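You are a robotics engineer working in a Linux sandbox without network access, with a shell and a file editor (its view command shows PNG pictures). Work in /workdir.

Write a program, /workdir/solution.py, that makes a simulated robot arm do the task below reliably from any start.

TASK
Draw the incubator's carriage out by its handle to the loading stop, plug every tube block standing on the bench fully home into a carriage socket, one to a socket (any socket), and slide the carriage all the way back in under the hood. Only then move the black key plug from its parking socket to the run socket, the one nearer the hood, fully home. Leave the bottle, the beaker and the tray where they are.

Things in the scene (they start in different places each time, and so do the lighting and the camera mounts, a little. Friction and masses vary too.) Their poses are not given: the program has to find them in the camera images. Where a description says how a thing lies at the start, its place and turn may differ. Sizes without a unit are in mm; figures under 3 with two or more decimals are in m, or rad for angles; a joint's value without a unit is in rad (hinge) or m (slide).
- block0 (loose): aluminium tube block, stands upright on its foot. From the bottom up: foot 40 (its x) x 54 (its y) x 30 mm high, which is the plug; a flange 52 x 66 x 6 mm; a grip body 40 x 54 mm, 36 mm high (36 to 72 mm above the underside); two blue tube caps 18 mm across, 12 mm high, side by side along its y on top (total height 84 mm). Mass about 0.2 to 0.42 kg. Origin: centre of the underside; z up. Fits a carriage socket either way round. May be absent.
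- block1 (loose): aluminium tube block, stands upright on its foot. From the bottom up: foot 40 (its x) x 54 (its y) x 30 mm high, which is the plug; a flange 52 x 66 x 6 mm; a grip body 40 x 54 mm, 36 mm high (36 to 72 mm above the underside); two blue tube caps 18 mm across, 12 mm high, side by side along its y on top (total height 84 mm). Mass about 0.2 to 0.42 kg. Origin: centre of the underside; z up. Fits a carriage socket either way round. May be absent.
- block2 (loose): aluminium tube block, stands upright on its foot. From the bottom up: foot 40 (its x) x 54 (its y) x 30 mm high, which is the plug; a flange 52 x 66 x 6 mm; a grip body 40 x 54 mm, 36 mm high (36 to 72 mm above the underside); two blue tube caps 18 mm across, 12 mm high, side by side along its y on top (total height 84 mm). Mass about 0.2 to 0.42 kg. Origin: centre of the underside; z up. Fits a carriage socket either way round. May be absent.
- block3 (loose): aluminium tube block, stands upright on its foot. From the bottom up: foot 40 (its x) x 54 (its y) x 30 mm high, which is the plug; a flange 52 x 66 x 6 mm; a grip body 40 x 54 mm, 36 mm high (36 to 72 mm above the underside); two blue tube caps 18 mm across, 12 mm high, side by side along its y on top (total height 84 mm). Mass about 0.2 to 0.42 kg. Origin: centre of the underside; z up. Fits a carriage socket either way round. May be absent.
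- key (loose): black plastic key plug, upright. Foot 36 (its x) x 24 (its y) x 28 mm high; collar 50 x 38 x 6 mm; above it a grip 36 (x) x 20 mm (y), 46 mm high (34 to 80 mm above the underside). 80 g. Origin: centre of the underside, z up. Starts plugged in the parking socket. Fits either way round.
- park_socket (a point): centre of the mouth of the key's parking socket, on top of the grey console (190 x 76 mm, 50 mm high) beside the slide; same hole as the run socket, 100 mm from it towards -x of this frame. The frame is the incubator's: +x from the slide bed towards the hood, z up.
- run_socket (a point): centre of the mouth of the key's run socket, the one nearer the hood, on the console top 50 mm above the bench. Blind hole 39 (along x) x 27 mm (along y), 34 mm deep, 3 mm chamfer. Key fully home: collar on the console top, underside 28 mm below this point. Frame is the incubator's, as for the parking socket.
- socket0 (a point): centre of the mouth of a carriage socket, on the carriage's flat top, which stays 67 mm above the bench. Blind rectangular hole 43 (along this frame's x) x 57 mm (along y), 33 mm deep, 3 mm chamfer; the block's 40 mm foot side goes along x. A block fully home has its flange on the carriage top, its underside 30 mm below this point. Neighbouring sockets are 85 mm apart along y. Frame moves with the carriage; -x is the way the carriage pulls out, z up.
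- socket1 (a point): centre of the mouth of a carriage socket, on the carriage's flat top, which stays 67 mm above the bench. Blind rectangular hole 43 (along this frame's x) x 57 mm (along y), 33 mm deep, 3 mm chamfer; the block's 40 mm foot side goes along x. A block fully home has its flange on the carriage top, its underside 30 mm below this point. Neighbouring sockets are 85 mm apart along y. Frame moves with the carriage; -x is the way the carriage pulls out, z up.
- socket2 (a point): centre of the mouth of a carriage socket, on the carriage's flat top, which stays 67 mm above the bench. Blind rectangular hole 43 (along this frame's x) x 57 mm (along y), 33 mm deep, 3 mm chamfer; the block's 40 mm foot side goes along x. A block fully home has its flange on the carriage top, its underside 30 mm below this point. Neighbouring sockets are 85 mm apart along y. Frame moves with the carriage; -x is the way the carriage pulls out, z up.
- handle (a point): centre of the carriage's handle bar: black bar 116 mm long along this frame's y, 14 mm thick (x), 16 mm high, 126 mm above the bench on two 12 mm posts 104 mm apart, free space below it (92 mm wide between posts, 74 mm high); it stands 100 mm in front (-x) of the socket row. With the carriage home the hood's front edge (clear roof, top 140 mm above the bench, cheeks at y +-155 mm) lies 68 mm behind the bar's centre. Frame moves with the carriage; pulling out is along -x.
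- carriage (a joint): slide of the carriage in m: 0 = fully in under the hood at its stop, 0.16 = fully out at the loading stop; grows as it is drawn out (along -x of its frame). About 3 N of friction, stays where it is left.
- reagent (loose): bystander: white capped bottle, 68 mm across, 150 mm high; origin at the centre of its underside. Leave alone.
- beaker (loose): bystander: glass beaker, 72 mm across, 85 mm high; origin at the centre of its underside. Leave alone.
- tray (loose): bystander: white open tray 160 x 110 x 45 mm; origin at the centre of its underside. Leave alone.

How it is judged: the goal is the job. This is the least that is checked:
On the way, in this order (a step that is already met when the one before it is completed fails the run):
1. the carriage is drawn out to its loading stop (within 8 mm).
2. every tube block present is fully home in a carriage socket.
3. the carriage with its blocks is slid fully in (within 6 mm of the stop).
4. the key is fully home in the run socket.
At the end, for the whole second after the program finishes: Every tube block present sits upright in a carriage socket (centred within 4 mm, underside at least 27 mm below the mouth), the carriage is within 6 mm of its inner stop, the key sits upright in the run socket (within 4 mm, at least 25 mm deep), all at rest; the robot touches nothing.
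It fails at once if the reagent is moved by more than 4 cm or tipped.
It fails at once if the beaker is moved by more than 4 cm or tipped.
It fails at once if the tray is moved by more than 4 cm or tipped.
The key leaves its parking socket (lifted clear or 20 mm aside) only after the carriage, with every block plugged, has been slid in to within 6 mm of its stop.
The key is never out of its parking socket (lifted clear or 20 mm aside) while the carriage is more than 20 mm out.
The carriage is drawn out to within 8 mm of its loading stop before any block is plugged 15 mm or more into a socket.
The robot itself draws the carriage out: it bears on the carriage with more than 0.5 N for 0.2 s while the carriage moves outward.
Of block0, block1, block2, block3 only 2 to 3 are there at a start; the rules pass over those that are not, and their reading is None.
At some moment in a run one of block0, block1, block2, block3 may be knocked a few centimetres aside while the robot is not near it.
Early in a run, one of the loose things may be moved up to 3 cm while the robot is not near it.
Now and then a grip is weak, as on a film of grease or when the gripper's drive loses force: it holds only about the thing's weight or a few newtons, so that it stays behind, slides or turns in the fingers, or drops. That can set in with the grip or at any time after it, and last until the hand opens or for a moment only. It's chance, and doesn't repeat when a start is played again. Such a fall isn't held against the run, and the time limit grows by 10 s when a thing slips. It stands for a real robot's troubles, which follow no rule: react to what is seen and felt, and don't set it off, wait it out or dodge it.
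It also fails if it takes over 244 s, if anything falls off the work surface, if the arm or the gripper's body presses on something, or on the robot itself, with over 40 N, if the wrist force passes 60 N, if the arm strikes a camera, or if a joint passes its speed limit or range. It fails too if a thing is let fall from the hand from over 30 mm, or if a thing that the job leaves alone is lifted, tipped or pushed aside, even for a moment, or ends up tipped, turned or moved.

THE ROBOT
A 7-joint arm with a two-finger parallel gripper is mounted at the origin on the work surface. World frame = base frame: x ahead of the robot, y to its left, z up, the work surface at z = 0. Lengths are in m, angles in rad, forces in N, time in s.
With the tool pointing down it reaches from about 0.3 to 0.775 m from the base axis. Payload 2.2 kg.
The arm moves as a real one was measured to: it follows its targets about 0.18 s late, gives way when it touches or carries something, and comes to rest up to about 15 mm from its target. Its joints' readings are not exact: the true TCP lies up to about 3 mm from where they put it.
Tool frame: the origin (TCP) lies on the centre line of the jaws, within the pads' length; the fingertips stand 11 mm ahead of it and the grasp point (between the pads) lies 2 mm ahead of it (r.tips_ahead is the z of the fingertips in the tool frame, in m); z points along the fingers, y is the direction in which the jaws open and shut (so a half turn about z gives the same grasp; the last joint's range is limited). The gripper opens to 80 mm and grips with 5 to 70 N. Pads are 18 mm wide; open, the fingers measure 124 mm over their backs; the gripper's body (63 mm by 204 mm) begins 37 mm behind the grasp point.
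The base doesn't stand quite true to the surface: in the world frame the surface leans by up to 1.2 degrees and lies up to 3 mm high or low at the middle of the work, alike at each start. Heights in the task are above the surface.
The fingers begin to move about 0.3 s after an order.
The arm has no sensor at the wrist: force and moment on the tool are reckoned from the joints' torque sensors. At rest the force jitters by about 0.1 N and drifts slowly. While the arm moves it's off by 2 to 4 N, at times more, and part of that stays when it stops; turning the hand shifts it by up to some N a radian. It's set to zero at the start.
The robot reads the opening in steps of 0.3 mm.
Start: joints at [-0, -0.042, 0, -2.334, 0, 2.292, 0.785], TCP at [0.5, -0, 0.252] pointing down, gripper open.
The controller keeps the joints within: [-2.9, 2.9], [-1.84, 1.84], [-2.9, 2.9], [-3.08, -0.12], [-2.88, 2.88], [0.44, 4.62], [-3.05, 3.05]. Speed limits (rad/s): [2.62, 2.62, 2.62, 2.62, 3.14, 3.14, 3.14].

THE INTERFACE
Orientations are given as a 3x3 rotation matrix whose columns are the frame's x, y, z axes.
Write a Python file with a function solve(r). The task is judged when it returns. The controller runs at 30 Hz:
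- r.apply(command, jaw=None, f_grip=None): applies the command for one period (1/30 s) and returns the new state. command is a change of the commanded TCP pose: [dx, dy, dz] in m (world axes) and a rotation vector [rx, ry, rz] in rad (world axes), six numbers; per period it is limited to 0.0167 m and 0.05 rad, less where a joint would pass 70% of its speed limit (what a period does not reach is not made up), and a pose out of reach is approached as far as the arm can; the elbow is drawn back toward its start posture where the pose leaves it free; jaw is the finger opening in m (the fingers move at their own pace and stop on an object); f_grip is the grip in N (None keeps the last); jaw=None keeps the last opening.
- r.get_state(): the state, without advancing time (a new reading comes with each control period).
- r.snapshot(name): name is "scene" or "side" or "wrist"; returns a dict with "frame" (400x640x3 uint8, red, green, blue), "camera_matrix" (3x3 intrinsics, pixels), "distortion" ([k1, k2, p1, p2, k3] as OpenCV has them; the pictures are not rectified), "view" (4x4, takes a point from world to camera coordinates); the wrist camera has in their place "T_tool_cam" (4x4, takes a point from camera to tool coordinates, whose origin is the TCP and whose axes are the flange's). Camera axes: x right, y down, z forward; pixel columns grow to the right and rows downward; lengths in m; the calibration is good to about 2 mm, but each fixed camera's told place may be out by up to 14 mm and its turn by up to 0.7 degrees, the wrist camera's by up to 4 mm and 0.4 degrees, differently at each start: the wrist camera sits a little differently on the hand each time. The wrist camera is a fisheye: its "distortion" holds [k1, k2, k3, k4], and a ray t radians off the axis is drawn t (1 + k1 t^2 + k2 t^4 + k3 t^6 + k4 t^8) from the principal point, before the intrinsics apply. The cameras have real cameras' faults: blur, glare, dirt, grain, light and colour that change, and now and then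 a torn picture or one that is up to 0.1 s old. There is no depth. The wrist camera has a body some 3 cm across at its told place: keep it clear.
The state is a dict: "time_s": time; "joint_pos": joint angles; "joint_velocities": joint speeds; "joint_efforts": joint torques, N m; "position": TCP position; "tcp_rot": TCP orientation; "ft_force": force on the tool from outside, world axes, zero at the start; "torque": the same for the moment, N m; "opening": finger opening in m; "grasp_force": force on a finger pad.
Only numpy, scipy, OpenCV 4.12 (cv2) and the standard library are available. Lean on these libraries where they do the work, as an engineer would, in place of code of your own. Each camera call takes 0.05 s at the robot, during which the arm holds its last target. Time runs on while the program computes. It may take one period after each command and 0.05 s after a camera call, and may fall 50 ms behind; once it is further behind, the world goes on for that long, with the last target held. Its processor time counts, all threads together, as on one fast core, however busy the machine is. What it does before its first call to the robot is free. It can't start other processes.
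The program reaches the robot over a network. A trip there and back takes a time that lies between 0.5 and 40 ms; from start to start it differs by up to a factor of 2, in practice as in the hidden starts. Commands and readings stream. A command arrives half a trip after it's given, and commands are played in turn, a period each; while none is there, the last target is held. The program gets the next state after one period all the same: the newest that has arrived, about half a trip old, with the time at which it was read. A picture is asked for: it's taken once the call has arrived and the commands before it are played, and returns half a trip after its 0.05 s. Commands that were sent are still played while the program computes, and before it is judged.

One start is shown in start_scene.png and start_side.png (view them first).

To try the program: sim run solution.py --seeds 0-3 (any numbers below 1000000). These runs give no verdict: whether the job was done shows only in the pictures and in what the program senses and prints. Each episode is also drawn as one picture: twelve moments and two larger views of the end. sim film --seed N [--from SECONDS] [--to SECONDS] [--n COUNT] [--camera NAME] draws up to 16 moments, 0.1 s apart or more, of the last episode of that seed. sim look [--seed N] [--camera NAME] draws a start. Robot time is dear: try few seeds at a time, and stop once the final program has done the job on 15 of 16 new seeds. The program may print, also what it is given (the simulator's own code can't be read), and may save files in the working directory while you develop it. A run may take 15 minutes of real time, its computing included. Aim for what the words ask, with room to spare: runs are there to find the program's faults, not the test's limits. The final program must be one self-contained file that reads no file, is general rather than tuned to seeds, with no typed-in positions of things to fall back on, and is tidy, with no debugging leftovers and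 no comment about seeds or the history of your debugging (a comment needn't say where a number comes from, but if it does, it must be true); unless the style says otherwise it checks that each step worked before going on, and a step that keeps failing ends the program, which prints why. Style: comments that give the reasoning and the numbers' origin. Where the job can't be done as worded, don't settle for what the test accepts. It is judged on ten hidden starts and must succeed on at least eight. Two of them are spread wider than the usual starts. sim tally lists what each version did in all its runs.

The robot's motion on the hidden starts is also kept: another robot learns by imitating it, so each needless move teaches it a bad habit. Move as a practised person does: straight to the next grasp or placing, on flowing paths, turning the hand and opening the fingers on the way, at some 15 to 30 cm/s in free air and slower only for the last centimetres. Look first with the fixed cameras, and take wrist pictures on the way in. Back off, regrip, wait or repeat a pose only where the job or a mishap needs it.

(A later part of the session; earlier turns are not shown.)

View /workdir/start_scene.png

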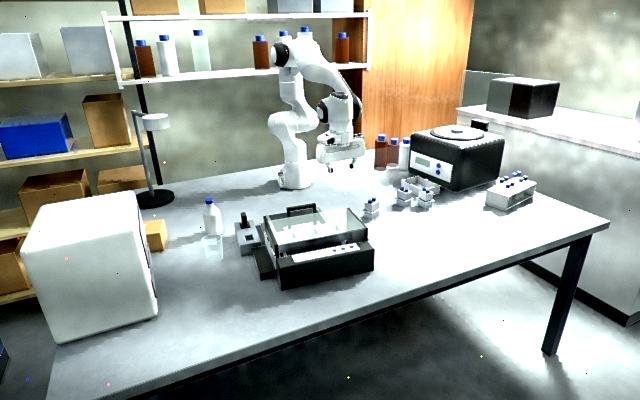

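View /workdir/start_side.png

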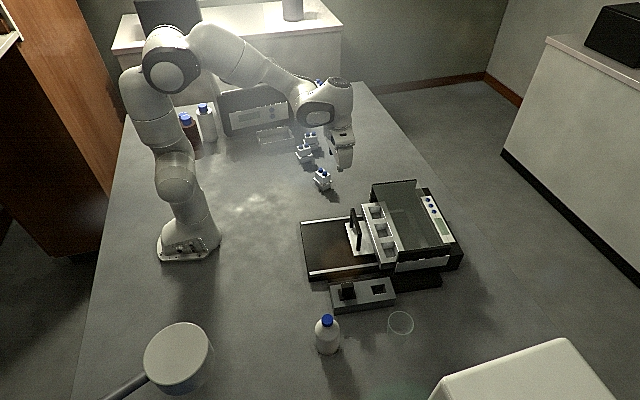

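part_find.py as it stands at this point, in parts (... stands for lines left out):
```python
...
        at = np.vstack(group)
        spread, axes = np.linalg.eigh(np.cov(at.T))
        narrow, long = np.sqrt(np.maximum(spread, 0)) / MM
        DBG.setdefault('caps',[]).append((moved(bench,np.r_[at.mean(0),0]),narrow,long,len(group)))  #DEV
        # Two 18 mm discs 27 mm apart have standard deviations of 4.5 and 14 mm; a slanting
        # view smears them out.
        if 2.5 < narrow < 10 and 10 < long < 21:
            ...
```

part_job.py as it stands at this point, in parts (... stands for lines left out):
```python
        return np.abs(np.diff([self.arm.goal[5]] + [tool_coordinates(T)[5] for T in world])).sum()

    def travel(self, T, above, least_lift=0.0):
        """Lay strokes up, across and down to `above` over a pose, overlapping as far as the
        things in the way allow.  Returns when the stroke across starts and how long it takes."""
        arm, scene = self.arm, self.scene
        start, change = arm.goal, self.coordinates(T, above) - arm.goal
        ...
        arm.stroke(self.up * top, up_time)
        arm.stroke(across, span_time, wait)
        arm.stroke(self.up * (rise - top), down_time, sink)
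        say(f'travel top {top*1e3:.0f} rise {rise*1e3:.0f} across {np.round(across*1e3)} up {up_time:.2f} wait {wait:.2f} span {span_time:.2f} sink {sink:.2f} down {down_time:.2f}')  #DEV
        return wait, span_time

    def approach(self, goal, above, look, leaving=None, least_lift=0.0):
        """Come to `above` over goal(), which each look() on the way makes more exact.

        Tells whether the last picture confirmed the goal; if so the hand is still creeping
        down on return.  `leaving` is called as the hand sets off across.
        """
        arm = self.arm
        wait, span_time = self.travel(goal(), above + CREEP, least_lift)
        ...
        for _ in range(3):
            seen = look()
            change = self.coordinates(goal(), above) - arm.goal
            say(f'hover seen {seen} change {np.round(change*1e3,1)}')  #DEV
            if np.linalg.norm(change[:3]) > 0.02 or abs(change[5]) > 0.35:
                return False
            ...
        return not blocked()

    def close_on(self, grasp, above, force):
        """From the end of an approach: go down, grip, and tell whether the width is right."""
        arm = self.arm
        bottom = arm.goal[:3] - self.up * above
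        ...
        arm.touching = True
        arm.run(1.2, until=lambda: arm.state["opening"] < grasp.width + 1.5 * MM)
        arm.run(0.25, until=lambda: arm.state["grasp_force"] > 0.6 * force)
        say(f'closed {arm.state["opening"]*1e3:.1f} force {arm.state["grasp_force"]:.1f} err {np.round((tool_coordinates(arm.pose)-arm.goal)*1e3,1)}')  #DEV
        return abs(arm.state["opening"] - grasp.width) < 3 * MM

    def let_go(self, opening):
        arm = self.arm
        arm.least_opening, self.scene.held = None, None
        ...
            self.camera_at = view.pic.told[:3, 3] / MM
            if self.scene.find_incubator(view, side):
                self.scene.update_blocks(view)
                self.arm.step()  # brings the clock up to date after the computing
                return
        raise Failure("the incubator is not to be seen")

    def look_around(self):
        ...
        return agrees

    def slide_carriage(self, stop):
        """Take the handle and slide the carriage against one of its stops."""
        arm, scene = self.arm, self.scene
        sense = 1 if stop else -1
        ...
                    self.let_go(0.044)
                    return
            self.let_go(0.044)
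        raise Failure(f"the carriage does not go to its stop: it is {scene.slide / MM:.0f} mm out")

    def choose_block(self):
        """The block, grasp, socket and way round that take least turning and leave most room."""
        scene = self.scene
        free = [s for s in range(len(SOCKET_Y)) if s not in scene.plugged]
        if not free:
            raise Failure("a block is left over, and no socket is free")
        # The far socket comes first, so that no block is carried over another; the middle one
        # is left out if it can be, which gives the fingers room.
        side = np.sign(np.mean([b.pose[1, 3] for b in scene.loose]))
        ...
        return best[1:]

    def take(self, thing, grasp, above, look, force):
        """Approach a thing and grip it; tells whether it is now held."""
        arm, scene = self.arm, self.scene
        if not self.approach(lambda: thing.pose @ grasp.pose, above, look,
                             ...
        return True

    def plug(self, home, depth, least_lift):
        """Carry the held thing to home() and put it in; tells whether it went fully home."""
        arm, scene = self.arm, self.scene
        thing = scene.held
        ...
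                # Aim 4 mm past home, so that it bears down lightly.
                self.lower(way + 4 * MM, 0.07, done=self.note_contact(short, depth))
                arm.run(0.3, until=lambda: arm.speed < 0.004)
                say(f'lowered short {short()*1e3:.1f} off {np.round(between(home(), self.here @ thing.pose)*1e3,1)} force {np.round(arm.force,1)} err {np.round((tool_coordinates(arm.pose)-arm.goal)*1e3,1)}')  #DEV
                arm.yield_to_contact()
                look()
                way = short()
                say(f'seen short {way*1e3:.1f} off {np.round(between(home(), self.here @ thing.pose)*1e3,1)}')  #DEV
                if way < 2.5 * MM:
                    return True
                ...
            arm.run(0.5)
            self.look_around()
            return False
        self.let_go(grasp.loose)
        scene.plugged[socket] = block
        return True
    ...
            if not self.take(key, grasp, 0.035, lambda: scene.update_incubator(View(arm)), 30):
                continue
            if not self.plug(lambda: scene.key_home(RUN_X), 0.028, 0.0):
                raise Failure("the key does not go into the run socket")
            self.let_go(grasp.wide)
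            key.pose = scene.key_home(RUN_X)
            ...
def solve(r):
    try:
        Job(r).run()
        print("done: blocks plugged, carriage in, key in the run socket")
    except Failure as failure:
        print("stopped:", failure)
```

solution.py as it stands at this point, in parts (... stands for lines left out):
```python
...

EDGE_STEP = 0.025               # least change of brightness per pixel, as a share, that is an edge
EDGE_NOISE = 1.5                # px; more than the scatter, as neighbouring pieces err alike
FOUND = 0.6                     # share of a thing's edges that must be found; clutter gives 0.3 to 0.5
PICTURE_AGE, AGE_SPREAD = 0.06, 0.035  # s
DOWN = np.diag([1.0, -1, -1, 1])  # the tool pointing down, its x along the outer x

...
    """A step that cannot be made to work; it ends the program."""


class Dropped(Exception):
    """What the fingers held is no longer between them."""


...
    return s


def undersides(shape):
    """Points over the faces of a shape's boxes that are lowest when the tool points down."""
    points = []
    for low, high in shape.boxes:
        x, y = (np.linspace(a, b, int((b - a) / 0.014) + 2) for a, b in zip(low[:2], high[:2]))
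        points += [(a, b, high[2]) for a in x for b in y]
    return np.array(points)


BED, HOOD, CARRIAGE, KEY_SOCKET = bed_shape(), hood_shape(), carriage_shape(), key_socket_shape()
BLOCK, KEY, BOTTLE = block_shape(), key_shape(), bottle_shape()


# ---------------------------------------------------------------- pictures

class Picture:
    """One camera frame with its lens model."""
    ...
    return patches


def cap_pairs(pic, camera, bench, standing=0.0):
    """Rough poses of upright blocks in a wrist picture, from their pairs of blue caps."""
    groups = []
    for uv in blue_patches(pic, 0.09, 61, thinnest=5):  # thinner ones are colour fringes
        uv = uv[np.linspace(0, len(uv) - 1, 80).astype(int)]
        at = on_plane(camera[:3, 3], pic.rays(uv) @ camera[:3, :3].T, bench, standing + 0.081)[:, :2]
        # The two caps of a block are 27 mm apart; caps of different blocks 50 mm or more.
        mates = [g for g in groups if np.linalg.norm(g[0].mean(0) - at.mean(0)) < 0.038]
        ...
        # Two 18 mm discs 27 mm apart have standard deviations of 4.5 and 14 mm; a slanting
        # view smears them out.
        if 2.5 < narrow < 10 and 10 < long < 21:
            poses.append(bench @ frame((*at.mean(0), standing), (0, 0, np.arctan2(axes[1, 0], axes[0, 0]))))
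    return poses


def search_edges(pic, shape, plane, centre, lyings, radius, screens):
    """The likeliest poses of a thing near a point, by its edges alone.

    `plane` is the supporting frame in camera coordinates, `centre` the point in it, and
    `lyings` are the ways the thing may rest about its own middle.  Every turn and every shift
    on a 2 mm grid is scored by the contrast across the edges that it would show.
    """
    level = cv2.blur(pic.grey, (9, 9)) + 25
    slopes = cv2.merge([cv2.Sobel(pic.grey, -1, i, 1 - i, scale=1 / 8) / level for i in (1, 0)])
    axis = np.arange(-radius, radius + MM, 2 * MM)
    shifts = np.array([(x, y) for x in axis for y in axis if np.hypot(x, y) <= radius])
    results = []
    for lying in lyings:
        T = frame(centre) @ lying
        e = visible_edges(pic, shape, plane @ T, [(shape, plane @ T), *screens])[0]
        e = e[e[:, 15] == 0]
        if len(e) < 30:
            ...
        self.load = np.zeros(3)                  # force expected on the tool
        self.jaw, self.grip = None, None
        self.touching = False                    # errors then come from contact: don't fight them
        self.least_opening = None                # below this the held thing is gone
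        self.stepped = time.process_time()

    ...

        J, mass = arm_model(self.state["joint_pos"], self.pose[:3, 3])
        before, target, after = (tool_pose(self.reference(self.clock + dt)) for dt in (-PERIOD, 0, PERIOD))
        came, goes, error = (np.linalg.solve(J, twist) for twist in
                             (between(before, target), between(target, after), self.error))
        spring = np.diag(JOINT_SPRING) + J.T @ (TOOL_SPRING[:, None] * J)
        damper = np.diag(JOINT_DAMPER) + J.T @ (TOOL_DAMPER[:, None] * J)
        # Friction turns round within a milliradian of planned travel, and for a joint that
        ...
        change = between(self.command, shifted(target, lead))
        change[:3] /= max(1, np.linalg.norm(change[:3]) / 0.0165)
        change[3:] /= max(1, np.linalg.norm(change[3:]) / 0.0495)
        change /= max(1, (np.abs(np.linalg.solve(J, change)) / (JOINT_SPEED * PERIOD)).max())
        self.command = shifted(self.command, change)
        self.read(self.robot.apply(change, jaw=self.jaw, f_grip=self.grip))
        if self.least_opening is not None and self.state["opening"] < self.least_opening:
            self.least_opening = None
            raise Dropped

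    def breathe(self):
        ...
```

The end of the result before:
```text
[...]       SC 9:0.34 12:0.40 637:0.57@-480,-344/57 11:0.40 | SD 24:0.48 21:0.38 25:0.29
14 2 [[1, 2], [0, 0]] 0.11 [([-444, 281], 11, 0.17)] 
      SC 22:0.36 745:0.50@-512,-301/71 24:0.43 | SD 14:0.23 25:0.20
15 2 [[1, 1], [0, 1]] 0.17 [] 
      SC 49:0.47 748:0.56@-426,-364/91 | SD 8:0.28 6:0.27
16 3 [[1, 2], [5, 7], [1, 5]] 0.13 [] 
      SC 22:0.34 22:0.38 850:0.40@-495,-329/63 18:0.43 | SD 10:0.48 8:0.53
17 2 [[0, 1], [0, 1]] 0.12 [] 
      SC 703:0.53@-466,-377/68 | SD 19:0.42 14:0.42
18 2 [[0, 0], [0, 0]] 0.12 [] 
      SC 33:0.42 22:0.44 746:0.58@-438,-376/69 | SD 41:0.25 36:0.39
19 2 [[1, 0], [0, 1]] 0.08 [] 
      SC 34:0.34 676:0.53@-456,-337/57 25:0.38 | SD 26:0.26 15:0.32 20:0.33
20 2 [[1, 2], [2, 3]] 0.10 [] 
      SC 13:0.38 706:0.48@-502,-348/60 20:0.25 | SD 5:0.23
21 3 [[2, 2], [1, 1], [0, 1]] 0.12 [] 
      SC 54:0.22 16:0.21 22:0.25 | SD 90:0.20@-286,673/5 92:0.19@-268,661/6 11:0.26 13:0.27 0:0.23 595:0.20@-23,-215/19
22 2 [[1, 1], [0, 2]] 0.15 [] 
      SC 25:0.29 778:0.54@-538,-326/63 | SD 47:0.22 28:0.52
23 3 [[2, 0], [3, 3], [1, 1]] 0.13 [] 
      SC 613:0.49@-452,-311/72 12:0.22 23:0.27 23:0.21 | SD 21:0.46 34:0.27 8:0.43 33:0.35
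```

```bash
cd /workdir; python3 - <<'E'
from ed import sub
s=open('part_scene.py').read()
def between(s,a,b,new):
    i=s.index(a);j=s.index(b,i);return s[:i]+new+s[j:]
s=between(s,"class Thing:","class View:",'''class Thing:
    """A block or the key.  Its pose is kept in the incubator's frame, or in the tool's while
    it is held."""

    def __init__(self, shape, pose):
        self.shape, self.pose = shape, pose

    @property
    def lean(self):
        return np.arccos(np.clip(self.pose[2, 2], -1, 1))

    def move_to(self, pose):
        """It looks the same after a half turn; keep the way round that a grasp was chosen for."""
        self.pose = pose @ HALF_TURNS[int(np.trace(pose[:3, :2].T @ self.pose[:3, :2]) < 0)]


def resting_poses(shape, floors):
    """Ways that a block or the key can rest on floors of given heights, at every 10 degrees."""
    corners = np.array([c for box in shape.boxes for c in itertools.product(*box.T)])
    # On its side it rests on the flange and on one end, which tips it about 10 degrees.
    tips = [(0, 0, 0)] + [np.multiply(axis, np.pi / 2 + tip) for axis in ((1, 0, 0), (0, 1, 0))
                          for tip in (-0.17, 0.17)]
    poses = []
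    for floor, tip in itertools.product(floors, tips):
        T = frame(rotvec=tip)
        T[2, 3] = floor - moved(T, corners)[:, 2].min()
        poses += [frame(rotvec=(0, 0, turn)) @ T for turn in np.radians(np.arange(0, 360 if any(tip) else 180, 10))]
    return poses


''')
s=between(s,"            slides = []","            if share_found(counts) > 0.7:",'''            counts, state = self.fit_incubator(view, bed, self.find_slide(view, bed), self.cov)
''')
s=between(s,"    def update_incubator","    def carriage_moved",'''    def find_slide(self, view, incubator):
        """Try the carriage all along its travel."""
        T, screens = np.linalg.inv(self.camera(view)) @ incubator, self.screens(view, [])
        doubt = np.diag(np.array([12 * MM, MM, MM, 0.003, 0.003, 0.003]) ** 2)
        best = (0, self.slide)
        for out in sorted(np.linspace(0.01, STROKE - 0.01, 6), key=lambda out: abs(out - self.slide)):
            x, _, counts = self.fit(view, [CARRIAGE], lambda x: [T @ frame(x[:3] - (out, 0, 0), x[3:])],
                                    doubt, screens)
            if -0.008 < out - x[0] < STROKE + 0.008:
                best = max(best, (share_found(counts), out - x[0]))
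            if best[0] > 0.85:
                break
        return best[1]

    def update_incubator(self, view):
        """Refine the estimate with a new picture; tells whether the picture agreed with it."""
        # The joint readings' error changes with the posture, and the incubator seems to move.
        way = between(self.last_tool, view.tool)
        far = np.linalg.norm(way[:3]) + 0.15 * np.linalg.norm(way[3:])
        drift = np.r_[np.zeros(6), [0.3 * MM + 0.004 * far] * 3, [0.001 + 0.006 * far] * 3, 0.3 * MM]
        self.cov = self.cov + np.diag(drift ** 2)
        self.last_tool = view.tool
        counts, state = self.fit_incubator(view, self.incubator, self.slide, self.cov)
        if view.sharp and counts[0, 0] > 60 and share_found(counts[:1]) < FOUND:
            # The carriage is in sight but not where it was thought to be.
            loose = self.cov + np.diag(np.r_[np.zeros(12), 5 * MM] ** 2)
            again = self.fit_incubator(view, self.incubator, self.find_slide(view, self.incubator), loose)
            if share_found(again[0]) > share_found(counts) + 0.1:
                counts, state = again
        agrees = view.sharp and counts[:, 0].sum() > 60 and share_found(counts) > FOUND
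        if agrees:
            self.mount, self.incubator, self.slide, self.cov = state
        return agrees

''')
s=between(s,"    def update_blocks","    def update_held",'''    def refit(self, view, thing):
        """Look for a thing where it was last seen; returns the share of its edges found."""
        pose, doubt = thing.pose, [3 * MM, 3 * MM, 3 * MM, 0.03, 0.03, 0.04]
        if thing.lean < 0.05 and pose[2, 3] < 6 * MM:  # it stands on the bench, so it stands level
            pose, doubt = frame((*pose[:2, 3], 0), (0, 0, heading(pose))), ON_BENCH
        share, pose = self.fit_standing(view, thing.shape, pose, doubt, self.solids(without=thing))
        if share > SURE and view.sharp:
            thing.pose = pose
        return share

    def free_bench(self, at):
        """Whether a point of the incubator's frame is on the bench that blocks may stand on."""
        fixed = [(shape, T) for shape, T in self.obstacles() if shape is not BLOCK]
        return in_workspace(moved(self.incubator, at)) and clearance([(*at[:2], 0.02)], fixed) > 0.015

    def update_blocks(self, view, wanted=None):
        """Find the blocks on the bench anew, since any may have been knocked.  Only the wanted
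        one and those that are new or have moved are fitted.  Returns the blocks seen."""
        seen = [wanted] if wanted and view.sharp and self.refit(view, wanted) > SURE else []
        guesses = [np.linalg.inv(self.incubator) @ T for T in cap_pairs(view.pic, self.camera(view), self.incubator)]
        guesses = [T for T in guesses if self.free_bench(T[:3, 3])]
        # Pair guesses with known blocks so that the shifts are least; a knock is a few cm.
        gaps = np.array([[np.linalg.norm(T[:2, 3] - b.pose[:2, 3]) for b in self.loose] for T in guesses])
        gaps = np.minimum(gaps.reshape(len(guesses), len(self.loose)), 0.085)
        known = {i: j for i, j in zip(*linear_sum_assignment(gaps ** 2)) if gaps[i, j] < 0.085}
        for i, guess in enumerate(guesses):
            block = self.loose[known[i]] if i in known else None
            if block in seen or (block and block is not wanted and gaps[i, known[i]] < 0.015):
                continue
            share, pose = self.fit_standing(view, BLOCK, guess, ON_BENCH[:5] + [0.12], self.solids(without=block))
            if share < (FOUND if block else SURE):
                continue
            if block is None:
                if clearance([moved(pose, (0, 0, 0.03))], self.solids()) > 0.015:
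                    self.loose.append(Thing(BLOCK, pose))
            elif view.sharp or np.abs(between(block.pose, pose)[:2]).max() > 0.007 or abs(pose[:3, 0] @ block.pose[:3, 1]) > 0.1:
                block.move_to(pose)
                seen.append(block)
        return seen

    def search(self, view, shape, candidates, radius):
        """The best fit among candidate poses, each tried within `radius`: share and pose."""
        plane, others = np.linalg.inv(self.camera(view)) @ self.incubator, self.solids()
        fits = [self.fit_standing(view, shape, T, [2 * MM, 2 * MM, 3 * MM, 0.06, 0.06, 0.07], others)
                for T in search_edges(view.pic, shape, plane, candidates, radius, self.screens(view, others))
                [:2 + len(candidates) // 50]]
        return max(fits, key=lambda f: f[0], default=(0, None))

    def search_blocks(self, view, fallen=False):
        """Look hard at every trace of blue that no known block explains.  Glare can bleach the
        caps so that they no longer look like a pair, and a fallen block may lie anyhow."""
        camera = np.linalg.inv(self.incubator) @ self.camera(view)
        eye, caps = camera[:3, 3], (0, 0, 0.079)
        upright = [T for T in resting_poses(BLOCK, [0]) if T[2, 2] > 0.99]
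        for uv in sorted(blue_patches(view.pic, 0.08, 61, thinnest=3), key=len, reverse=True)[:12]:
            ray = view.pic.rays(uv.mean(0)) @ camera[:3, :3].T
            line = eye + np.outer(np.linspace(0.05, 0.7, 130), ray)
            known = [moved(T, caps) for shape, T in self.solids() if shape is BLOCK]
            if len(uv) < 12 or any(np.linalg.norm(line - at, axis=1).min() < 0.028 for at in known):
                continue
            candidates = []
            for T in resting_poses(BLOCK, FLOORS) if fallen else upright:
                # Put the caps on the ray; the pose is possible if its floor is really there.
                T = frame((on_plane(eye, ray, np.eye(4), moved(T, caps)[2])[0] - moved(T, caps))) @ T
                middle = moved(T, (0, 0, 0.036))
                if in_workspace(moved(self.incubator, middle)) and self.supports(T, middle):
                    candidates.append(T)
            share, pose = self.search(view, BLOCK, candidates, 0.022)
            if share > SURE:
                self.loose.append(Thing(BLOCK, pose))

    def supports(self, T, middle):
        """Whether something lies under a thing at a resting pose, and nothing fills its place."""
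        fixed = [(BED, np.eye(4)), (CARRIAGE, frame((-self.slide, 0, 0)))]
        floor = T[2, 3] if T[2, 2] > 0.99 else middle[2] - 0.03
        return clearance([middle], fixed) > -0.005 and (floor < 0.012 or clearance([(*middle[:2], floor)], fixed) < 0.02)

    def search_key(self, view, near):
        """Find the key after it has slipped: in a socket, or else fallen somewhere near."""
        self.key.pose = frame((0, 0, -1))  # out of the way, so that it hides nothing
        fits = [self.fit_standing(view, KEY, self.key_home(x) @ frame((0, 0, out)),
                                  [1.5 * MM, 1.5 * MM, 5 * MM, 0.05, 0.05, 0.03], self.solids())
                for x in (PARK_X, RUN_X) for out in (0, 0.012, 0.024)]
        if max(f[0] for f in fits) < 0.8:
            candidates = [frame((*near[:2] - moved(T, (0, 0, 0.04))[:2], 0)) @ T
                          for T in resting_poses(KEY, (0, CONSOLE_TOP))]
            fits.append(self.search(view, KEY, candidates, 0.09))
        share, pose = max(fits, key=lambda f: f[0])
        if share > SURE:
            self.key.pose = pose
        return share > SURE

''')
s=between(s,"    def find_bottles","def clearance",'''    def find_bottle(self, side):
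        """The bottle's cap is a large and very blue patch, 140 mm up at its middle.  It matters
        only within the hand's length of the key."""
        eye = side.told[:3, 3]
        for uv in blue_patches(side, 0.25, 25):
            at = on_plane(eye, side.rays(uv.mean(0)) @ side.told[:3, :3].T, self.incubator, 0.14)[0]
            across = np.sqrt(len(uv)) * np.linalg.norm(moved(self.incubator, at) - eye) / side.K[0, 0]
            T = frame((*at[:2], 0))
            if (0.022 < across < 0.06 and np.linalg.norm(at[:2] - (PARK_X, CONSOLE_Y)) < 0.3
                    and clearance([(*at[:2], 0.02)], self.obstacles()) > 0.015):
                self.bottles.append(T)

    def blue_spots(self, pic, least):
        """Places on the free bench where a fixed camera sees blue of the size of a block's caps."""
        eye, spots = pic.told[:3, 3], []
        for uv in blue_patches(pic, least, 11):
            at = on_plane(eye, pic.rays(uv.mean(0)) @ pic.told[:3, :3].T, self.incubator, 0.079)[0] * (1, 1, 0)
            across = np.sqrt(len(uv)) * np.linalg.norm(moved(self.incubator, at) - eye) / pic.K[0, 0]
            if 0.009 < across < 0.03 and self.free_bench(at):
                say(f'spot {np.round(at*1e3)} across {across*1e3:.0f}')  #DEV
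                spots.append(at)
        return spots


''')
s=s.replace("        self.mount, self.incubator, self.slide, _ = state","        self.mount, self.incubator, self.slide, _ = state")
s=s.replace("        camera = self.camera(view)\n        to_camera = np.linalg.inv(camera)\n        screens = self.screens(view, [])\n","        camera = self.camera(view)\n        to_camera, screens = np.linalg.inv(camera), self.screens(view, [])\n")
s=s.replace("            if best[0] > FOUND + 0.05:","            if best[0] > SURE:")
s=s.replace("    def __init__(self, arm):\n        self.pic = ","    def __init__(self, arm):\n        self.pic = ")
open('part_scene.py','w').write(s)
sub('find',("def search_edges(pic, shape, plane, centre, lyings, radius, screens):","def search_edges(pic, shape, plane, candidates, radius, screens):"),
('''    """The likeliest poses of a thing near a point, by its edges alone.

    `plane` is the supporting frame in camera coordinates, `centre` the point in it, and
    `lyings` are the ways the thing may rest about its own middle.  Every turn and every shift
    on a 2 mm grid is scored by the contrast across the edges that it would show.
''','''    """Rank candidate poses of a thing by its edges alone, each at its best level shift.

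    `plane` is the candidates' frame in camera coordinates.  Every shift on a 2 mm grid is
    scored by the contrast across the edges that the thing would show.
'''),("    for lying in lyings:\n        T = frame(centre) @ lying\n","    for T in candidates:\n"),
("    level = cv2.blur(pic.grey","    if not candidates:\n        return []\n    level = cv2.blur(pic.grey"),
("def cap_pairs(pic, camera, bench, standing=0.0):","def cap_pairs(pic, camera, bench):"),("standing + 0.081","0.081"),("(*at.mean(0), standing)","(*at.mean(0), 0)"),
("        DBG.setdefault('caps',[]).append((moved(bench,np.r_[at.mean(0),0]),narrow,long,len(group)))  #DEV\n",""))
sub('head',("FOUND = 0.6                     # share of a thing's edges that must be found; clutter gives 0.3 to 0.5\n",
"""FOUND, SURE = 0.58, 0.68        # shares of a thing's edges found: clutter gives 0.3 to 0.5, the thing 0.75 up
ON_BENCH = [4 * MM, 4 * MM, 2 * MM, 0.004, 0.004, 0.05]  # doubt about a standing block's pose
FLOORS = (0, 0.026, 0.037, 0.052, 0.067)  # bench, bed, in a socket, half in, on the carriage
"""),('class Dropped(Exception):\n    """What the fingers held is no longer between them."""','class Slipped(Exception):\n    """The fingers have closed further than the held thing would let them."""'))
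sub('arm',("raise Dropped","raise Slipped"),("# below this the held thing is gone","# below this the held thing has slipped"),
("""        came, goes, error = (np.linalg.solve(J, twist) for twist in
                             (between(before, target), between(target, after), self.error))
""","""        # Damped, since with the hand tilted far outward these six joints lose a direction.
        to_joints = np.linalg.solve(J.T @ J + 1e-4 * np.eye(6), J.T)
        came, goes, error = (to_joints @ twist for twist in
                             (between(before, target), between(target, after), self.error))
"""),("np.linalg.solve(J, change)","to_joints @ change"))
sub('model',('''def undersides(shape):
    """Points over the faces of a shape's boxes that are lowest when the tool points down."""
    points = []
    for low, high in shape.boxes:
        x, y = (np.linspace(a, b, int((b - a) / 0.014) + 2) for a, b in zip(low[:2], high[:2]))
        points += [(a, b, high[2]) for a in x for b in y]
    return np.array(points)
''','''def face_points(shape, levels):
    """Points over the low (0) or high (1) z faces of a shape's boxes, closer together than
    the handle is thick."""
    points = []
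    for box in shape.boxes:
        x, y = (np.linspace(a, b, int((b - a) / 0.014) + 2) for a, b in box.T[:2])
        points += itertools.product(x, y, box[levels, 2])
    return np.array(points)
'''),("BLOCK, KEY, BOTTLE = block_shape(), key_shape(), bottle_shape()\n","BLOCK, KEY, BOTTLE = block_shape(), key_shape(), bottle_shape()\nBENCH = Shape()\nBENCH.box(span(4000), span(4000), (-50, 0))\nHALF_TURNS = [np.eye(4), frame(rotvec=(0, 0, np.pi))]  # blocks and key fit either way round\n"))
E
cat > part_job.py <<'E'


# ---------------------------------------------------------------- the job

class Grasp:
    """A way to hold a thing: the tool's pose in the thing's frame, and the width between the pads."""

    def __init__(self, quarter_turns, height, sizes, pitch=0.0):
        # The grasp point lies 2 mm ahead of the TCP.
        self.pose = (frame((0, 0, height), (0, 0, quarter_turns * np.pi / 2)) @ DOWN
                     @ frame(rotvec=(0, pitch, 0)) @ frame((0, 0, -2 * MM)))
        self.crosswise = quarter_turns % 2 == 1  # the jaws shut along the thing's x
        self.width = sizes[0 if self.crosswise else 1]
        self.wide = min(self.width + 24 * MM, 80 * MM)  # opening on the way in
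        self.loose = self.width + 10 * MM               # opening to let go among neighbours


# Along its length a block is held 14 mm below its top, which leaves 11 mm between the caps and
# the gripper's body.  Held crosswise, the body ends up over the handle and must be higher.
BLOCK_GRASPS = [Grasp(k, 0.065 if k % 2 else 0.058, (0.040, 0.054)) for k in range(4)]
KEY_GRASPS = [Grasp(k, 0.066, (0.036, 0.020)) for k in range(4)]
HANDLE_GRASPS = [Grasp(k, -2 * MM, (0.014, None)) for k in (1, 3)]
# A thing on its side is taken with the hand slanting by 45 degrees; a quarter turn about the
# jaws' axis then stands it up, with the hand slanting as much the other way.
SLANTING_GRASPS = {BLOCK: [Grasp(k, 0.060, (0.040, 0.054), -np.pi / 4) for k in range(4)],
                   KEY: [Grasp(k, 0.064, (0.036, 0.020), -np.pi / 4) for k in range(4)]}
GRIP = {BLOCK: 50, KEY: 30}          # N
WEIGHT = {BLOCK: 3.0, KEY: 0.8}      # N; a block's is the middle of its range
FALLEN = 0.6    # rad of lean past which a thing is stood up before it is taken from above
CREEP = 0.014   # the slow stretch of an approach, on which its last picture is taken
TRIES = 4


class Job:
    """The steps of the task.  Poses in here are in the incubator's frame, whose z is the
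    bench's true upright."""

    def __init__(self, robot):
        self.arm = Arm(robot)
        self.scene = Scene(self.arm)
        self.camera_at = np.zeros(3)

    def run(self):
        self.survey()
        self.slide_carriage(STROKE)
        self.load_blocks()
        self.slide_carriage(0.0)
        self.move_key()

    # ---- getting about

    @property
    def up(self):
        return self.scene.incubator[:3, 2]

    @property
    def here(self):
        return np.linalg.inv(self.scene.incubator) @ self.arm.pose

    def coordinates(self, T, above=0.0):
        return tool_coordinates(self.scene.incubator @ frame((0, 0, above)) @ T)

    def outline(self, opening):
        """Points on the hand, the wrist camera and whatever is held, in the tool frame."""
        hand, held = hand_shape(opening), self.scene.held
        hand.box(*(span(40, c / MM) for c in self.camera_at))  # the camera's 3 cm and a margin
        points = face_points(hand, [1])
        return np.vstack([points, moved(held.pose, face_points(held.shape, [0, 1]))]) if held else points

    def tightness(self, T, opening, wanted, without=None):
        """How much of the wanted clearance the hand lacks at a pose, as a share of it."""
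        return max(0, 1 - clearance(moved(T, self.outline(opening)), self.scene.obstacles(without)) / wanted)

    def turn_cost(self, *poses):
        """The turning that a run of poses takes from here; prohibitive near the last joint's limit."""
        world = [self.scene.incubator @ T for T in poses]
        turns = np.diff([self.arm.goal[5]] + [tool_coordinates(T)[5] for T in world])
        return np.abs(turns).sum() + 100 * (max(abs(last_joint(T)) for T in world) > 2.75)

    def travel(self, T, above, least_lift=0.0):
        """Lay strokes up, across and down to `above` over a pose, overlapping as far as the
        things in the way allow.  Returns when the stroke across starts and how long it takes."""
        arm, scene = self.arm, self.scene
        start, change = arm.goal, self.coordinates(T, above) - arm.goal
        rise = change[:3] @ self.up
        across = change - np.r_[rise * self.up, 0, 0, 0]
        span_time = max(stroke_time(np.linalg.norm(across[:3]), SPEED, 0.8),
                        stroke_time(np.linalg.norm(across[3:5]) + abs(across[5]), TURN_SPEED))
        size = np.linalg.norm(across[:3]) + 0.1 * np.linalg.norm(across[3:])

        # The height needed at moments of the way across, but for its first and last 2 mm.
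        times = np.linspace(0, span_time, 33)
        times = times[np.minimum(ease(times / span_time), 1 - ease(times / span_time)) * size > 2 * MM]
        need = np.zeros(0)
        if len(times):
            points = self.outline(max(arm.jaw or 0, arm.state["opening"]))
            to_incubator = np.linalg.inv(scene.incubator)
            swept = np.array([moved(to_incubator @ tool_pose(start + across * s), points)
                              for s in ease(times / span_time)])
            # A held block gets more room below: it may slide down in the fingers.
            below = 0.02 if scene.held and scene.held.shape is BLOCK else 0.012
            need = lift_needed(swept, [*scene.obstacles(), (BENCH, np.eye(4))], 0.010, below)
            if least_lift:
                need[0] = max(need[0], least_lift)
        top = max(need.max(initial=-1) + 4 * MM, rise, 0)
        up_time = stroke_time(top, RISE_SPEED, 0.75)
        down_time = stroke_time(top - rise, RISE_SPEED, max(0.75, span_time / 2))
        delays = np.arange(0, up_time + span_time + 0.2, 0.05)
        wait = next(d for d in delays if (top * ease((times + d) / up_time) >= need).all())
        sink = next(d for d in delays if d + down_time >= wait + span_time + 0.1
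                    and (top * ease((times + wait) / up_time)
                         - (top - rise) * ease((times + wait - d) / down_time) >= need).all())
        arm.stroke(self.up * top, up_time)
        arm.stroke(across, span_time, wait)
        arm.stroke(self.up * (rise - top), down_time, sink)
        say(f'travel top {top*1e3:.0f} rise {rise*1e3:.0f} across {np.round(across*1e3)} up {up_time:.2f} wait {wait:.2f} span {span_time:.2f} sink {sink:.2f} down {down_time:.2f}')  #DEV
        return wait, span_time

    def approach(self, goal, above, look, opening=None, least_lift=0.0):
        """Come to `above` over goal(), which each look() on the way makes more exact.

        Tells whether the last picture confirmed the goal; if so the hand is still creeping
        down on return.  The fingers go to `opening` once they are clear of the last thing.
        """
        arm = self.arm
        wait, span_time = self.travel(goal(), above + CREEP, least_lift)
        arm.stroke(-self.up * CREEP, 1.0, arm.time_left - 0.45)
        began = arm.clock
        arm.run(wait)
        if opening:
            arm.jaw = opening
        if span_time > 1.2:
            arm.run(began + wait + 0.7 * span_time - arm.clock)
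            look()
            change = self.coordinates(goal(), above) - arm.goal
            if abs(change[5]) > 1.0:
                arm.halt()  # the thing has been spun round: the grasp needs new thought
                return False
            arm.steer(change, least=max(arm.time_left - 0.7, 0.4))
        for _ in range(3):
            arm.run(5, until=lambda: arm.time_left < 0.5 and arm.speed < 0.05)
            seen = look()
            change = self.coordinates(goal(), above) - arm.goal
            say(f'hover seen {seen} change {np.round(change*1e3,1)}')  #DEV
            if abs(change[5]) > 1.0 or np.linalg.norm(change[:3]) > 0.02:
                return False
            if seen:
                # A small correction is done by the time that the hand has come down.
                duration = arm.steer(change)
                if np.linalg.norm(change[:3]) + 0.05 * np.linalg.norm(change[3:]) < 9 * MM:
                    return True
                arm.run(duration)
        return False

    def lower(self, distance, speed, done=lambda: False):
        """Go down the last stretch; stops early and tells False if something is in the way."""
        arm = self.arm
        arm.stroke(-self.up * distance, stroke_time(distance, speed, 0.5))
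        before = arm.force

        def blocked():
            # The force reading is noisy in motion, so it counts only if the hand lags too.
            behind = -arm.error[:3] @ self.up
            return behind > 14 * MM or (behind > 4 * MM and (arm.force - before) @ self.up > 12)

        arm.run(arm.time_left + 0.1, until=lambda: done() or blocked())
        return not blocked()

    def close_on(self, grasp, above, force):
        """From the end of an approach: go down, grip, and tell whether the width is right."""
        arm = self.arm
        bottom = arm.goal[:3] - self.up * above
        # The fingers take 0.3 s to start, so they are ordered shut before the hand is down.
        if not self.lower(above, 0.10, done=lambda: (arm.pose[:3, 3] - bottom) @ self.up < 0.014):
            arm.yield_to_contact()
            return False
        arm.jaw, arm.grip = 0.0, force
        arm.run(0.45)
        arm.touching = True
        arm.run(1.2, until=lambda: arm.state["opening"] < grasp.width + 1.5 * MM)
        arm.run(0.25, until=lambda: arm.state["grasp_force"] > 0.6 * force)
        say(f'closed {arm.state["opening"]*1e3:.1f} force {arm.state["grasp_force"]:.1f} err {np.round((tool_coordinates(arm.pose)-arm.goal)*1e3,1)}')  #DEV
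        return abs(arm.state["opening"] - grasp.width) < 3 * MM

    def let_go(self, opening, meanwhile=lambda: None):
        arm = self.arm
        arm.least_opening, self.scene.held = None, None
        arm.jaw, enough = opening, min(arm.state["opening"] + 2 * MM, opening - MM)
        arm.step()
        meanwhile()
        arm.run(1.0, until=lambda: arm.state["opening"] > enough)
        arm.touching, arm.load = False, np.zeros(3)

    def look_at(self, at, turn=0.0):
        """Bring the wrist camera to rest well above a point of the bench, and take a picture."""
        # The camera looks down from 80 mm beside the fingers, tilted 21 degrees towards them.
        yaw = heading(self.here) + turn
        yaw += np.pi * (self.turn_cost(frame((*at[:2], 0), (0, 0, yaw)) @ DOWN) > 100)
        self.travel(frame((*at[:2], 0.19), (0, 0, yaw)) @ frame((-0.035, 0, 0)) @ DOWN, 0.0)
        self.arm.jaw = 0.08
        self.arm.run(self.arm.time_left + 0.1)
        view = View(self.arm)
        self.scene.update_incubator(view)
        return view

    # ---- taking and putting

    def take(self, thing, grasp, look):
        """Approach a thing and grip it; tells whether it is now held."""
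        arm, scene = self.arm, self.scene
        above = 0.040  # the fingertips are still over the thing's top at the last picture
        if not self.approach(lambda: thing.pose @ grasp.pose, above, look, grasp.wide):
            return False
        if self.tightness(thing.pose @ grasp.pose, grasp.wide, 0.01, thing) > 1.3:
            return False  # it has been knocked to where this grasp would strike something
        if not self.close_on(grasp, above, GRIP[thing.shape]):
            self.let_go(grasp.wide)
            return False
        # The jaws centre it and square it up; along the pads it stays where it stood.
        stood = np.linalg.inv(self.here) @ thing.pose
        thing.pose = np.linalg.inv(grasp.pose)
        thing.pose[[0, 2], 3] = stood[[0, 2], 3]
        scene.held = thing
        arm.least_opening, arm.touching = grasp.width - 4 * MM, False
        arm.load = np.array([0, 0, -WEIGHT[thing.shape]])
        return True

    def plug(self, home, depth):
        """Carry the held thing to home() and put it in; tells whether it went fully home."""
        arm, scene = self.arm, self.scene
        thing = scene.held

        def look():
            view = View(arm)
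            held = scene.update_held(view)
            return scene.update_incubator(view) and held

        def goal():
            return home() @ np.linalg.inv(thing.pose)

        def short():
            return (self.here @ thing.pose)[2, 3] - home()[2, 3]

        def seated():
            arm.touching = short() < depth - 2 * MM  # from here on the socket guides it
            return short() < 2 * MM and arm.speed < 0.005 and -arm.error[:3] @ self.up > 1.5 * MM

        above = depth + 0.010
        for attempt in range(TRIES):
            # Straight up until the fingertips would be clear of a thing that stayed behind.
            lined_up = self.approach(goal, above, look, least_lift=0.036 * (attempt == 0))
            off = self.coordinates(goal(), above) - arm.goal
            if not lined_up and (attempt == 0 or np.linalg.norm(off[:3]) > 3 * MM):
                continue  # if the pictures stay unclear, later attempts go by touch
            way = above
            for _ in range(3):
                # Aim 4 mm past home, so that it bears down lightly.
                self.lower(way + 4 * MM, 0.07, done=seated)
                arm.run(0.3, until=lambda: arm.speed < 0.005)
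                say(f'lowered short {short()*1e3:.1f} off {np.round(between(home(), self.here @ thing.pose)*1e3,1)} force {np.round(arm.force,1)} err {np.round((tool_coordinates(arm.pose)-arm.goal)*1e3,1)}')  #DEV
                arm.yield_to_contact()
                look()  # it may have slid up in the fingers and not down into the hole
                way = short()
                say(f'seen short {way*1e3:.1f} off {np.round(between(home(), self.here @ thing.pose)*1e3,1)}')  #DEV
                if way < 2.5 * MM:
                    return True
                if way > depth - 0.006:
                    break  # caught on the rim: lift and line up again
            arm.touching = False
        return False

    def set_down(self, place):
        """Stand the held thing at a pose by touch, since it may hang lower than is known."""
        arm, thing = self.arm, self.scene.held
        self.travel(place @ np.linalg.inv(thing.pose), 0.02)
        arm.run(arm.time_left)
        arm.touching = True
        self.lower(0.065, 0.05, done=lambda: -arm.error[:3] @ self.up > 7 * MM and arm.speed < 0.005)
        arm.yield_to_contact()
        thing.pose = place
        self.let_go(min(arm.state["opening"] + 0.03, 0.08))
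        arm.run(0.2)

    def after_slip(self, thing, origin):
        """Stop, and free the hand without letting anything fall.  Returns where to look."""
        arm = self.arm
        last_at = moved(self.here @ thing.pose, (0, 0, 0.04))
        print(f"the {'key' if thing.shape is KEY else 'block'} slipped")
        arm.touching = False
        arm.halt()
        arm.run(1.0, until=lambda: arm.state["opening"] < 0.01)
        if arm.state["opening"] > 0.01 and (self.here @ thing.pose)[2, 3] > origin[2, 3] + 0.045:
            # The pads have caught it by its caps, some 30 mm lower: back to where it stood.
            thing.pose = thing.pose @ frame((0, 0, -0.03))
            self.set_down(origin)
            return origin[:3, 3]
        self.let_go(0.08)
        return last_at

    def stand_up(self, thing):
        """Take a thing that lies on its side and stand it on the bench; tells whether it went."""
        arm, scene = self.arm, self.scene
        grasp = min(SLANTING_GRASPS[thing.shape], key=lambda g: (thing.pose @ g.pose)[2, 2])
        lying = thing.pose
        if self.turn_cost(lying @ grasp.pose) > 100:
            return False
        # The nearest spot and turn that leave room for the thing and the slanting hand.
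        spots = [frame((lying[0, 3] + dx, lying[1, 3] + dy, 0), (0, 0, turn))
                 for dx, dy in itertools.product((0, -0.08, 0.08, -0.16), (0, -0.08, 0.08, 0.16, -0.16))
                 for turn in np.radians(np.arange(0, 360, 45))]
        others = scene.obstacles(without=thing)
        spots = [T for T in spots if 0.38 < np.linalg.norm((scene.incubator @ T)[:2, 3]) < 0.62
                 and abs((scene.incubator @ T)[1, 3]) < 0.36 and clearance([moved(T, (0, 0, 0.02))], others) > 0.07]
        if not spots:
            return False
        place = min(spots, key=lambda T: self.turn_cost(lying @ grasp.pose, T @ grasp.pose)
                    + 10 * np.linalg.norm(T[:2, 3] - lying[:2, 3])
                    + 6 * self.tightness(T @ grasp.pose, grasp.wide, 0.03, thing))
        say(f'stand up from {np.round(lying[:3,3]*1e3)} axis {np.round(lying[:3,2]*100)} to {np.round(place[:3,3]*1e3)}')  #DEV
        if not self.take(thing, grasp, lambda: scene.refit(View(arm), thing) > FOUND):
            return False
        self.set_down(place)
        return True

    # ---- the steps

    def survey(self):
        arm, scene = self.arm, self.scene
        for _ in range(TRIES):
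            side, view = arm.snapshot("side"), View(arm)
            self.camera_at = view.pic.told[:3, 3]
            if scene.find_incubator(view, side):
                scene.update_blocks(view)
                scene.search_blocks(view)
                arm.step()  # brings the arm's clock up to date after the computing
                return
        raise Failure("the incubator is not to be seen")

    def slide_carriage(self, stop):
        """Take the handle and slide the carriage against one of its stops."""
        arm, scene = self.arm, self.scene

        def handle():
            return frame(HANDLE - (scene.slide, 0, 0))

        def look():
            view = View(arm)
            agrees = scene.update_incubator(view)
            if stop:
                scene.update_blocks(view)
            return agrees

        for _ in range(TRIES):
            grasp = min(HANDLE_GRASPS, key=lambda g: self.turn_cost(handle() @ g.pose))
            if not self.approach(lambda: handle() @ grasp.pose, 0.03, look, opening=0.044):
                continue
            at_stop = self.close_on(grasp, 0.03, 30) and any(self.shove(stop) for _ in range(3))
            self.let_go(max(0.044, arm.state["opening"] + 0.01))
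            if at_stop:
                return
        raise Failure(f"the carriage does not go to its stop: it is {scene.slide / MM:.0f} mm out")

    def shove(self, stop):
        """Slide the gripped handle towards a stop; tells whether the stop was felt and seen."""
        arm, scene = self.arm, self.scene
        outward = -scene.incubator[:3, 0]
        ahead = outward if stop else -outward
        way, start = abs(stop - scene.slide), arm.pose[:3, 3]

        def behind():
            return arm.error[:3] @ ahead

        def stalled():
            return behind() > 0.02 or (behind() > 4 * MM and arm.speed < 0.004 and arm.time_left < 0.6)

        # Most of the way at speed, and gently into the stop.  The arm gives way by 2 mm per N,
        # so a target 8 mm beyond the stop presses lightly.  The slide's friction is 3 N.
        quick = max(way - 0.014, 0)
        arm.touching, arm.load = False, -3.0 * ahead
        arm.stroke(ahead * quick, stroke_time(quick, 0.2, 0.4))
        arm.stroke(ahead * (way - quick + 0.008), 1.2, arm.time_left - 0.6)
        arm.run(arm.time_left - 0.5, until=stalled)
        arm.touching = True
        felt = arm.run(arm.time_left + 0.3, until=stalled) or behind() > 2.5 * MM
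        say(f'slid {(arm.pose[:3, 3] - start) @ outward*1e3:.1f} of {way*1e3:.1f} felt {felt} behind {behind()*1e3:.1f} open {arm.state["opening"]*1e3:.1f}')  #DEV
        scene.carriage_moved((arm.pose[:3, 3] - start) @ outward)
        arm.yield_to_contact()
        arm.load = np.zeros(3)
        seen = scene.update_incubator(View(arm)) or scene.update_incubator(View(arm))
        return felt and seen and abs(scene.slide - stop) < 3 * MM

    def choose_block(self):
        """The block, grasp, socket and way round that take least turning and leave most room."""
        scene = self.scene
        free = [s for s in range(len(SOCKET_Y)) if s not in scene.plugged]
        if not free:
            raise Failure("a block is left over, and no socket is free")
        # The far socket comes first, so that no block is carried over another; the middle one
        # is left out if it can be, which gives the fingers room.
        side = np.sign(np.mean([b.pose[1, 3] for b in scene.loose]))
        spare = len(scene.loose) < len(free)
        free.sort(key=lambda s: (spare and s == 1, side * SOCKET_Y[s]))
        options = []
        for grasp in BLOCK_GRASPS:
            placings = []
            for (rank, socket), turn in itertools.product(enumerate(free[:2]), HALF_TURNS):
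                T = scene.block_home(socket) @ turn @ grasp.pose
                placings.append((2 * rank + 6 * self.tightness(T, grasp.loose, 4 * MM, scene.loose), T, socket, turn))
            for block in scene.loose:
                P = block.pose @ grasp.pose
                # Costs are in radians of turning.  The crosswise hold is shallow, and near
                # blocks would stand in the way of far ones.
                cost = (6 * self.tightness(P, grasp.wide, 10 * MM, block) + 2 * grasp.crosswise + 20 * abs(P[2, 1])
                        + 5 * np.linalg.norm(block.pose[:2, 3] - (-STROKE, 0)))
                options += [(cost + more + self.turn_cost(P, T), block, grasp, socket, turn)
                            for more, T, socket, turn in placings]
        best = min(options, key=lambda o: o[0])
        say(f'choose cost {best[0]:.2f} blk {np.round(best[1].pose[:3,3]*1e3)} lean {best[1].lean:.2f} of {len(scene.loose)} grasp {BLOCK_GRASPS.index(best[2])} socket {best[3]}')  #DEV
        return best[1:]

    def find_block(self, at):
        """Go and look for a block near a point, from other sides if need be."""
        scene = self.scene
        count = len(scene.loose)
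        for turn in (0, np.pi / 2, np.pi / 2):
            view = self.look_at(at, turn)
            scene.update_blocks(view)
            if len(scene.loose) == count:
                scene.search_blocks(view, fallen=True)
            if len(scene.loose) > count:
                break
        found = len(scene.loose) > count
        for socket, block in itertools.product(range(len(SOCKET_Y)), scene.loose[count:]):
            # A block that slipped over its socket has often dropped right in.
            if block.lean < 0.06 and np.abs(between(scene.block_home(socket), block.pose)[:3]).max() < 3.5 * MM:
                scene.loose.remove(block)
                scene.plugged.add(socket)
        return found

    def load_block(self):
        """Plug one block, or deal with what stops that; tells whether it is plugged."""
        arm, scene = self.arm, self.scene
        block, grasp, socket, turn = self.choose_block()
        origin, sightings = block.pose, []

        def look():
            view = View(arm)
            scene.update_incubator(view)
            sightings.append(block in scene.update_blocks(view, wanted=block))
            return sightings[-1]

        try:
            if block.lean > FALLEN:
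                self.stand_up(block)
                at = moved(block.pose, (0, 0, 0.04))
            elif not self.take(block, grasp, look):
                if sightings[-1]:
                    return False
                at = origin[:3, 3]
            else:
                origin = self.here @ block.pose
                if self.plug(lambda: scene.block_home(socket) @ turn, 0.030):
                    scene.loose.remove(block)
                    scene.plugged.add(socket)
                    self.let_go(grasp.loose, meanwhile=self.check_bench)
                    return True
                self.set_down(origin)  # a fresh grip may do better
                at = origin[:3, 3]
        except Slipped:
            at = self.after_slip(block, origin)
        scene.loose.remove(block)
        if not self.find_block(at):
            raise Failure("a block is lost")
        return False

    def check_bench(self):
        """After the last known block, ask the fixed cameras whether the bench is really clear."""
        self.spots = []
        if not self.scene.loose and len(self.scene.plugged) < len(SOCKET_Y):
            # The side camera's pictures are the grainier ones.
            for name, least in (("scene", 0.14), ("side", 0.2)):
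                spots = self.scene.blue_spots(self.arm.snapshot(name), least)
                again = self.scene.blue_spots(self.arm.snapshot(name), least) if spots else []
                self.spots += [a for a in spots if any(np.linalg.norm(a - b) < 0.02 for b in again)]

    def load_blocks(self):
        scene, failures, searched = self.scene, 0, []
        self.spots = []
        while True:
            while scene.loose:
                failures = 0 if self.load_block() else failures + 1
                if failures > TRIES + 1:
                    raise Failure("a block cannot be brought into a socket")
            self.check_bench()
            spots = [a for a in self.spots if all(np.linalg.norm(a - b) > 0.1 for b in searched)]
            if not spots:
                break
            searched.append(spots[0])
            self.find_block(spots[0])
        if len(scene.plugged) < 2:
            raise Failure("there are at least two blocks, but no more can be found")

    def move_key(self):
        arm, scene = self.arm, self.scene
        key = scene.key
        scene.find_bottle(arm.snapshot("side"))

        def look():
            view = View(arm)
            return scene.update_incubator(view) and (scene.key_in(PARK_X) or scene.refit(view, key) > FOUND)

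        for _ in range(TRIES + 2):
            # Of the two ways round, the one nearer to how the key now stands.
            turn = HALF_TURNS[int(key.pose[0, 0] < 0)]
            origin, home = key.pose, scene.key_home(RUN_X) @ turn
            grasp = min(KEY_GRASPS, key=lambda g: self.turn_cost(origin @ g.pose, home @ g.pose) + 6 * max(
                self.tightness(T @ g.pose, g.wide, 0.012, key) for T in (origin, home)))
            say(f'key grasp {KEY_GRASPS.index(grasp)} bottles {[np.round(T[:2,3]*1e3) for T in scene.bottles]}')  #DEV
            try:
                if key.lean > FALLEN:
                    self.stand_up(key)
                elif self.take(key, grasp, look):
                    if self.plug(lambda: home, 0.028):
                        self.let_go(grasp.wide)
                        key.pose = home
                        arm.stroke(self.up * 0.06, 0.8)
                        arm.run(0.85)
                        view = View(arm)
                        scene.update_incubator(view)
                        if scene.refit(view, key) > FOUND and scene.key_in(RUN_X, 3 * MM):
                            return
                    else:
                        self.set_down(origin)  # a fresh grip may do better
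                at = key.pose[:3, 3]
            except Slipped:
                at = self.after_slip(key, origin)
            if not any(scene.search_key(self.look_at(at, turn), at) for turn in (0, np.pi / 2, -np.pi)):
                raise Failure("the key is lost")
            if scene.key_in(RUN_X, 3 * MM):
                return
        raise Failure("the key does not go into the run socket")


def solve(r):
    try:
        Job(r).run()
        print("done: blocks plugged, carriage in, key in the run socket")
    except Failure as failure:
        print("stopped:", failure)
E
python3 - <<'E'
from ed import sub
sub('scene',("        self.plugged = {}       # socket number -> block, posed in the carriage's frame","        self.plugged = set()    # numbers of the sockets that hold a block"),
("    def block_home(self","""    def key_in(self, x, within=0.1 * MM):
        return self.key is not self.held and np.abs(self.key.pose - self.key_home(x))[:3, 3].max() < within

    def block_home(self"""),
("if self.key is not self.held and np.allclose(self.key.pose, self.key_home(x)):","if self.key_in(x, 3 * MM):"),
('''        things += [(t.shape, t.pose) for t in (*self.loose, self.key) if t not in (without, self.held)]''','''        things += [(t.shape, t.pose) for t in (*self.loose, self.key) if t not in (without, self.held)]'''))
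sub('job',("self.tightness(T, grasp.loose, 4 * MM, scene.loose)","self.tightness(T, grasp.loose, 4 * MM)"),
("self.let_go(grasp.loose, meanwhile=self.check_bench)","self.let_go(grasp.loose)"),
("    def let_go(self, opening, meanwhile=lambda: None):","    def let_go(self, opening):"),("        arm.step()\n        meanwhile()\n",""),
('''    def check_bench(self):
        """After the last known block, ask the fixed cameras whether the bench is really clear."""
        self.spots = []
        if not self.scene.loose and len(self.scene.plugged) < len(SOCKET_Y):
            # The side camera's pictures are the grainier ones.
            for name, least in (("scene", 0.14), ("side", 0.2)):
                spots = self.scene.blue_spots(self.arm.snapshot(name), least)
                again = self.scene.blue_spots(self.arm.snapshot(name), least) if spots else []
                self.spots += [a for a in spots if any(np.linalg.norm(a - b) < 0.02 for b in again)]
''','''    def leftovers(self):
        """Where the fixed cameras see what may be another block.  Grain can look like a cap,
        more so in the side camera, but not twice in the same place."""
        lasting = []
        for name, least in (("scene", 0.14), ("side", 0.2)):
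            spots = self.scene.blue_spots(self.arm.snapshot(name), least)
            again = self.scene.blue_spots(self.arm.snapshot(name), least) if spots else []
            lasting += [a for a in spots if any(np.linalg.norm(a - b) < 0.02 for b in again)]
        return lasting
'''),("        self.spots = []\n        while True:","        while len(scene.plugged) < len(SOCKET_Y):"),
('''            while scene.loose:
                failures = 0 if self.load_block() else failures + 1
                if failures > TRIES + 1:
                    raise Failure("a block cannot be brought into a socket")
            self.check_bench()
            spots = [a for a in self.spots if''','''            if scene.loose:
                failures = 0 if self.load_block() else failures + 1
                if failures > TRIES + 1:
                    raise Failure("a block cannot be brought into a socket")
                continue
            spots = [a for a in self.leftovers() if'''),
('''        if not free:
            raise Failure("a block is left over, and no socket is free")
''',''))
E
export OPENBLAS_NUM_THREADS=1; ./go.sh 4 | grep -v drawn;  ./go.sh 9-13 | grep -v drawn
```

```text
seed 4: ran (41.58 s, 3.28 s of it while the program computed)
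  peaks: {'wrist_N': 13.81, 'joint_speed': 0.69}
    39.3 stopped: a block is lost
1 run
seed 9: ran (50.64 s, 0.47 s of it while the program computed)
  peaks: {'wrist_N': 11.33, 'joint_speed': 0.36}
    49.2 done: blocks plugged, carriage in, key in the run socket
seed 10: ran (45.88 s, 0.47 s of it while the program computed)
  peaks: {'wrist_N': 9.79, 'joint_speed': 0.51}
    44.4 done: blocks plugged, carriage in, key in the run socket
seed 11: ran (42.22 s, 0.45 s of it while the program computed)
  peaks: {'wrist_N': 12.03, 'joint_speed': 0.49}
    40.8 done: blocks plugged, carriage in, key in the run socket
seed 12: ran (44.92 s, 0.44 s of it while the program computed)
  peaks: {'wrist_N': 11.09, 'joint_speed': 0.56}
    43.5 done: blocks plugged, carriage in, key in the run socket
seed 13: ran (53.28 s, 0.57 s of it while the program computed)
  peaks: {'wrist_N': 8.81, 'joint_speed': 0.53}
    51.8 done: blocks plugged, carriage in, key in the run socket
5 run
```

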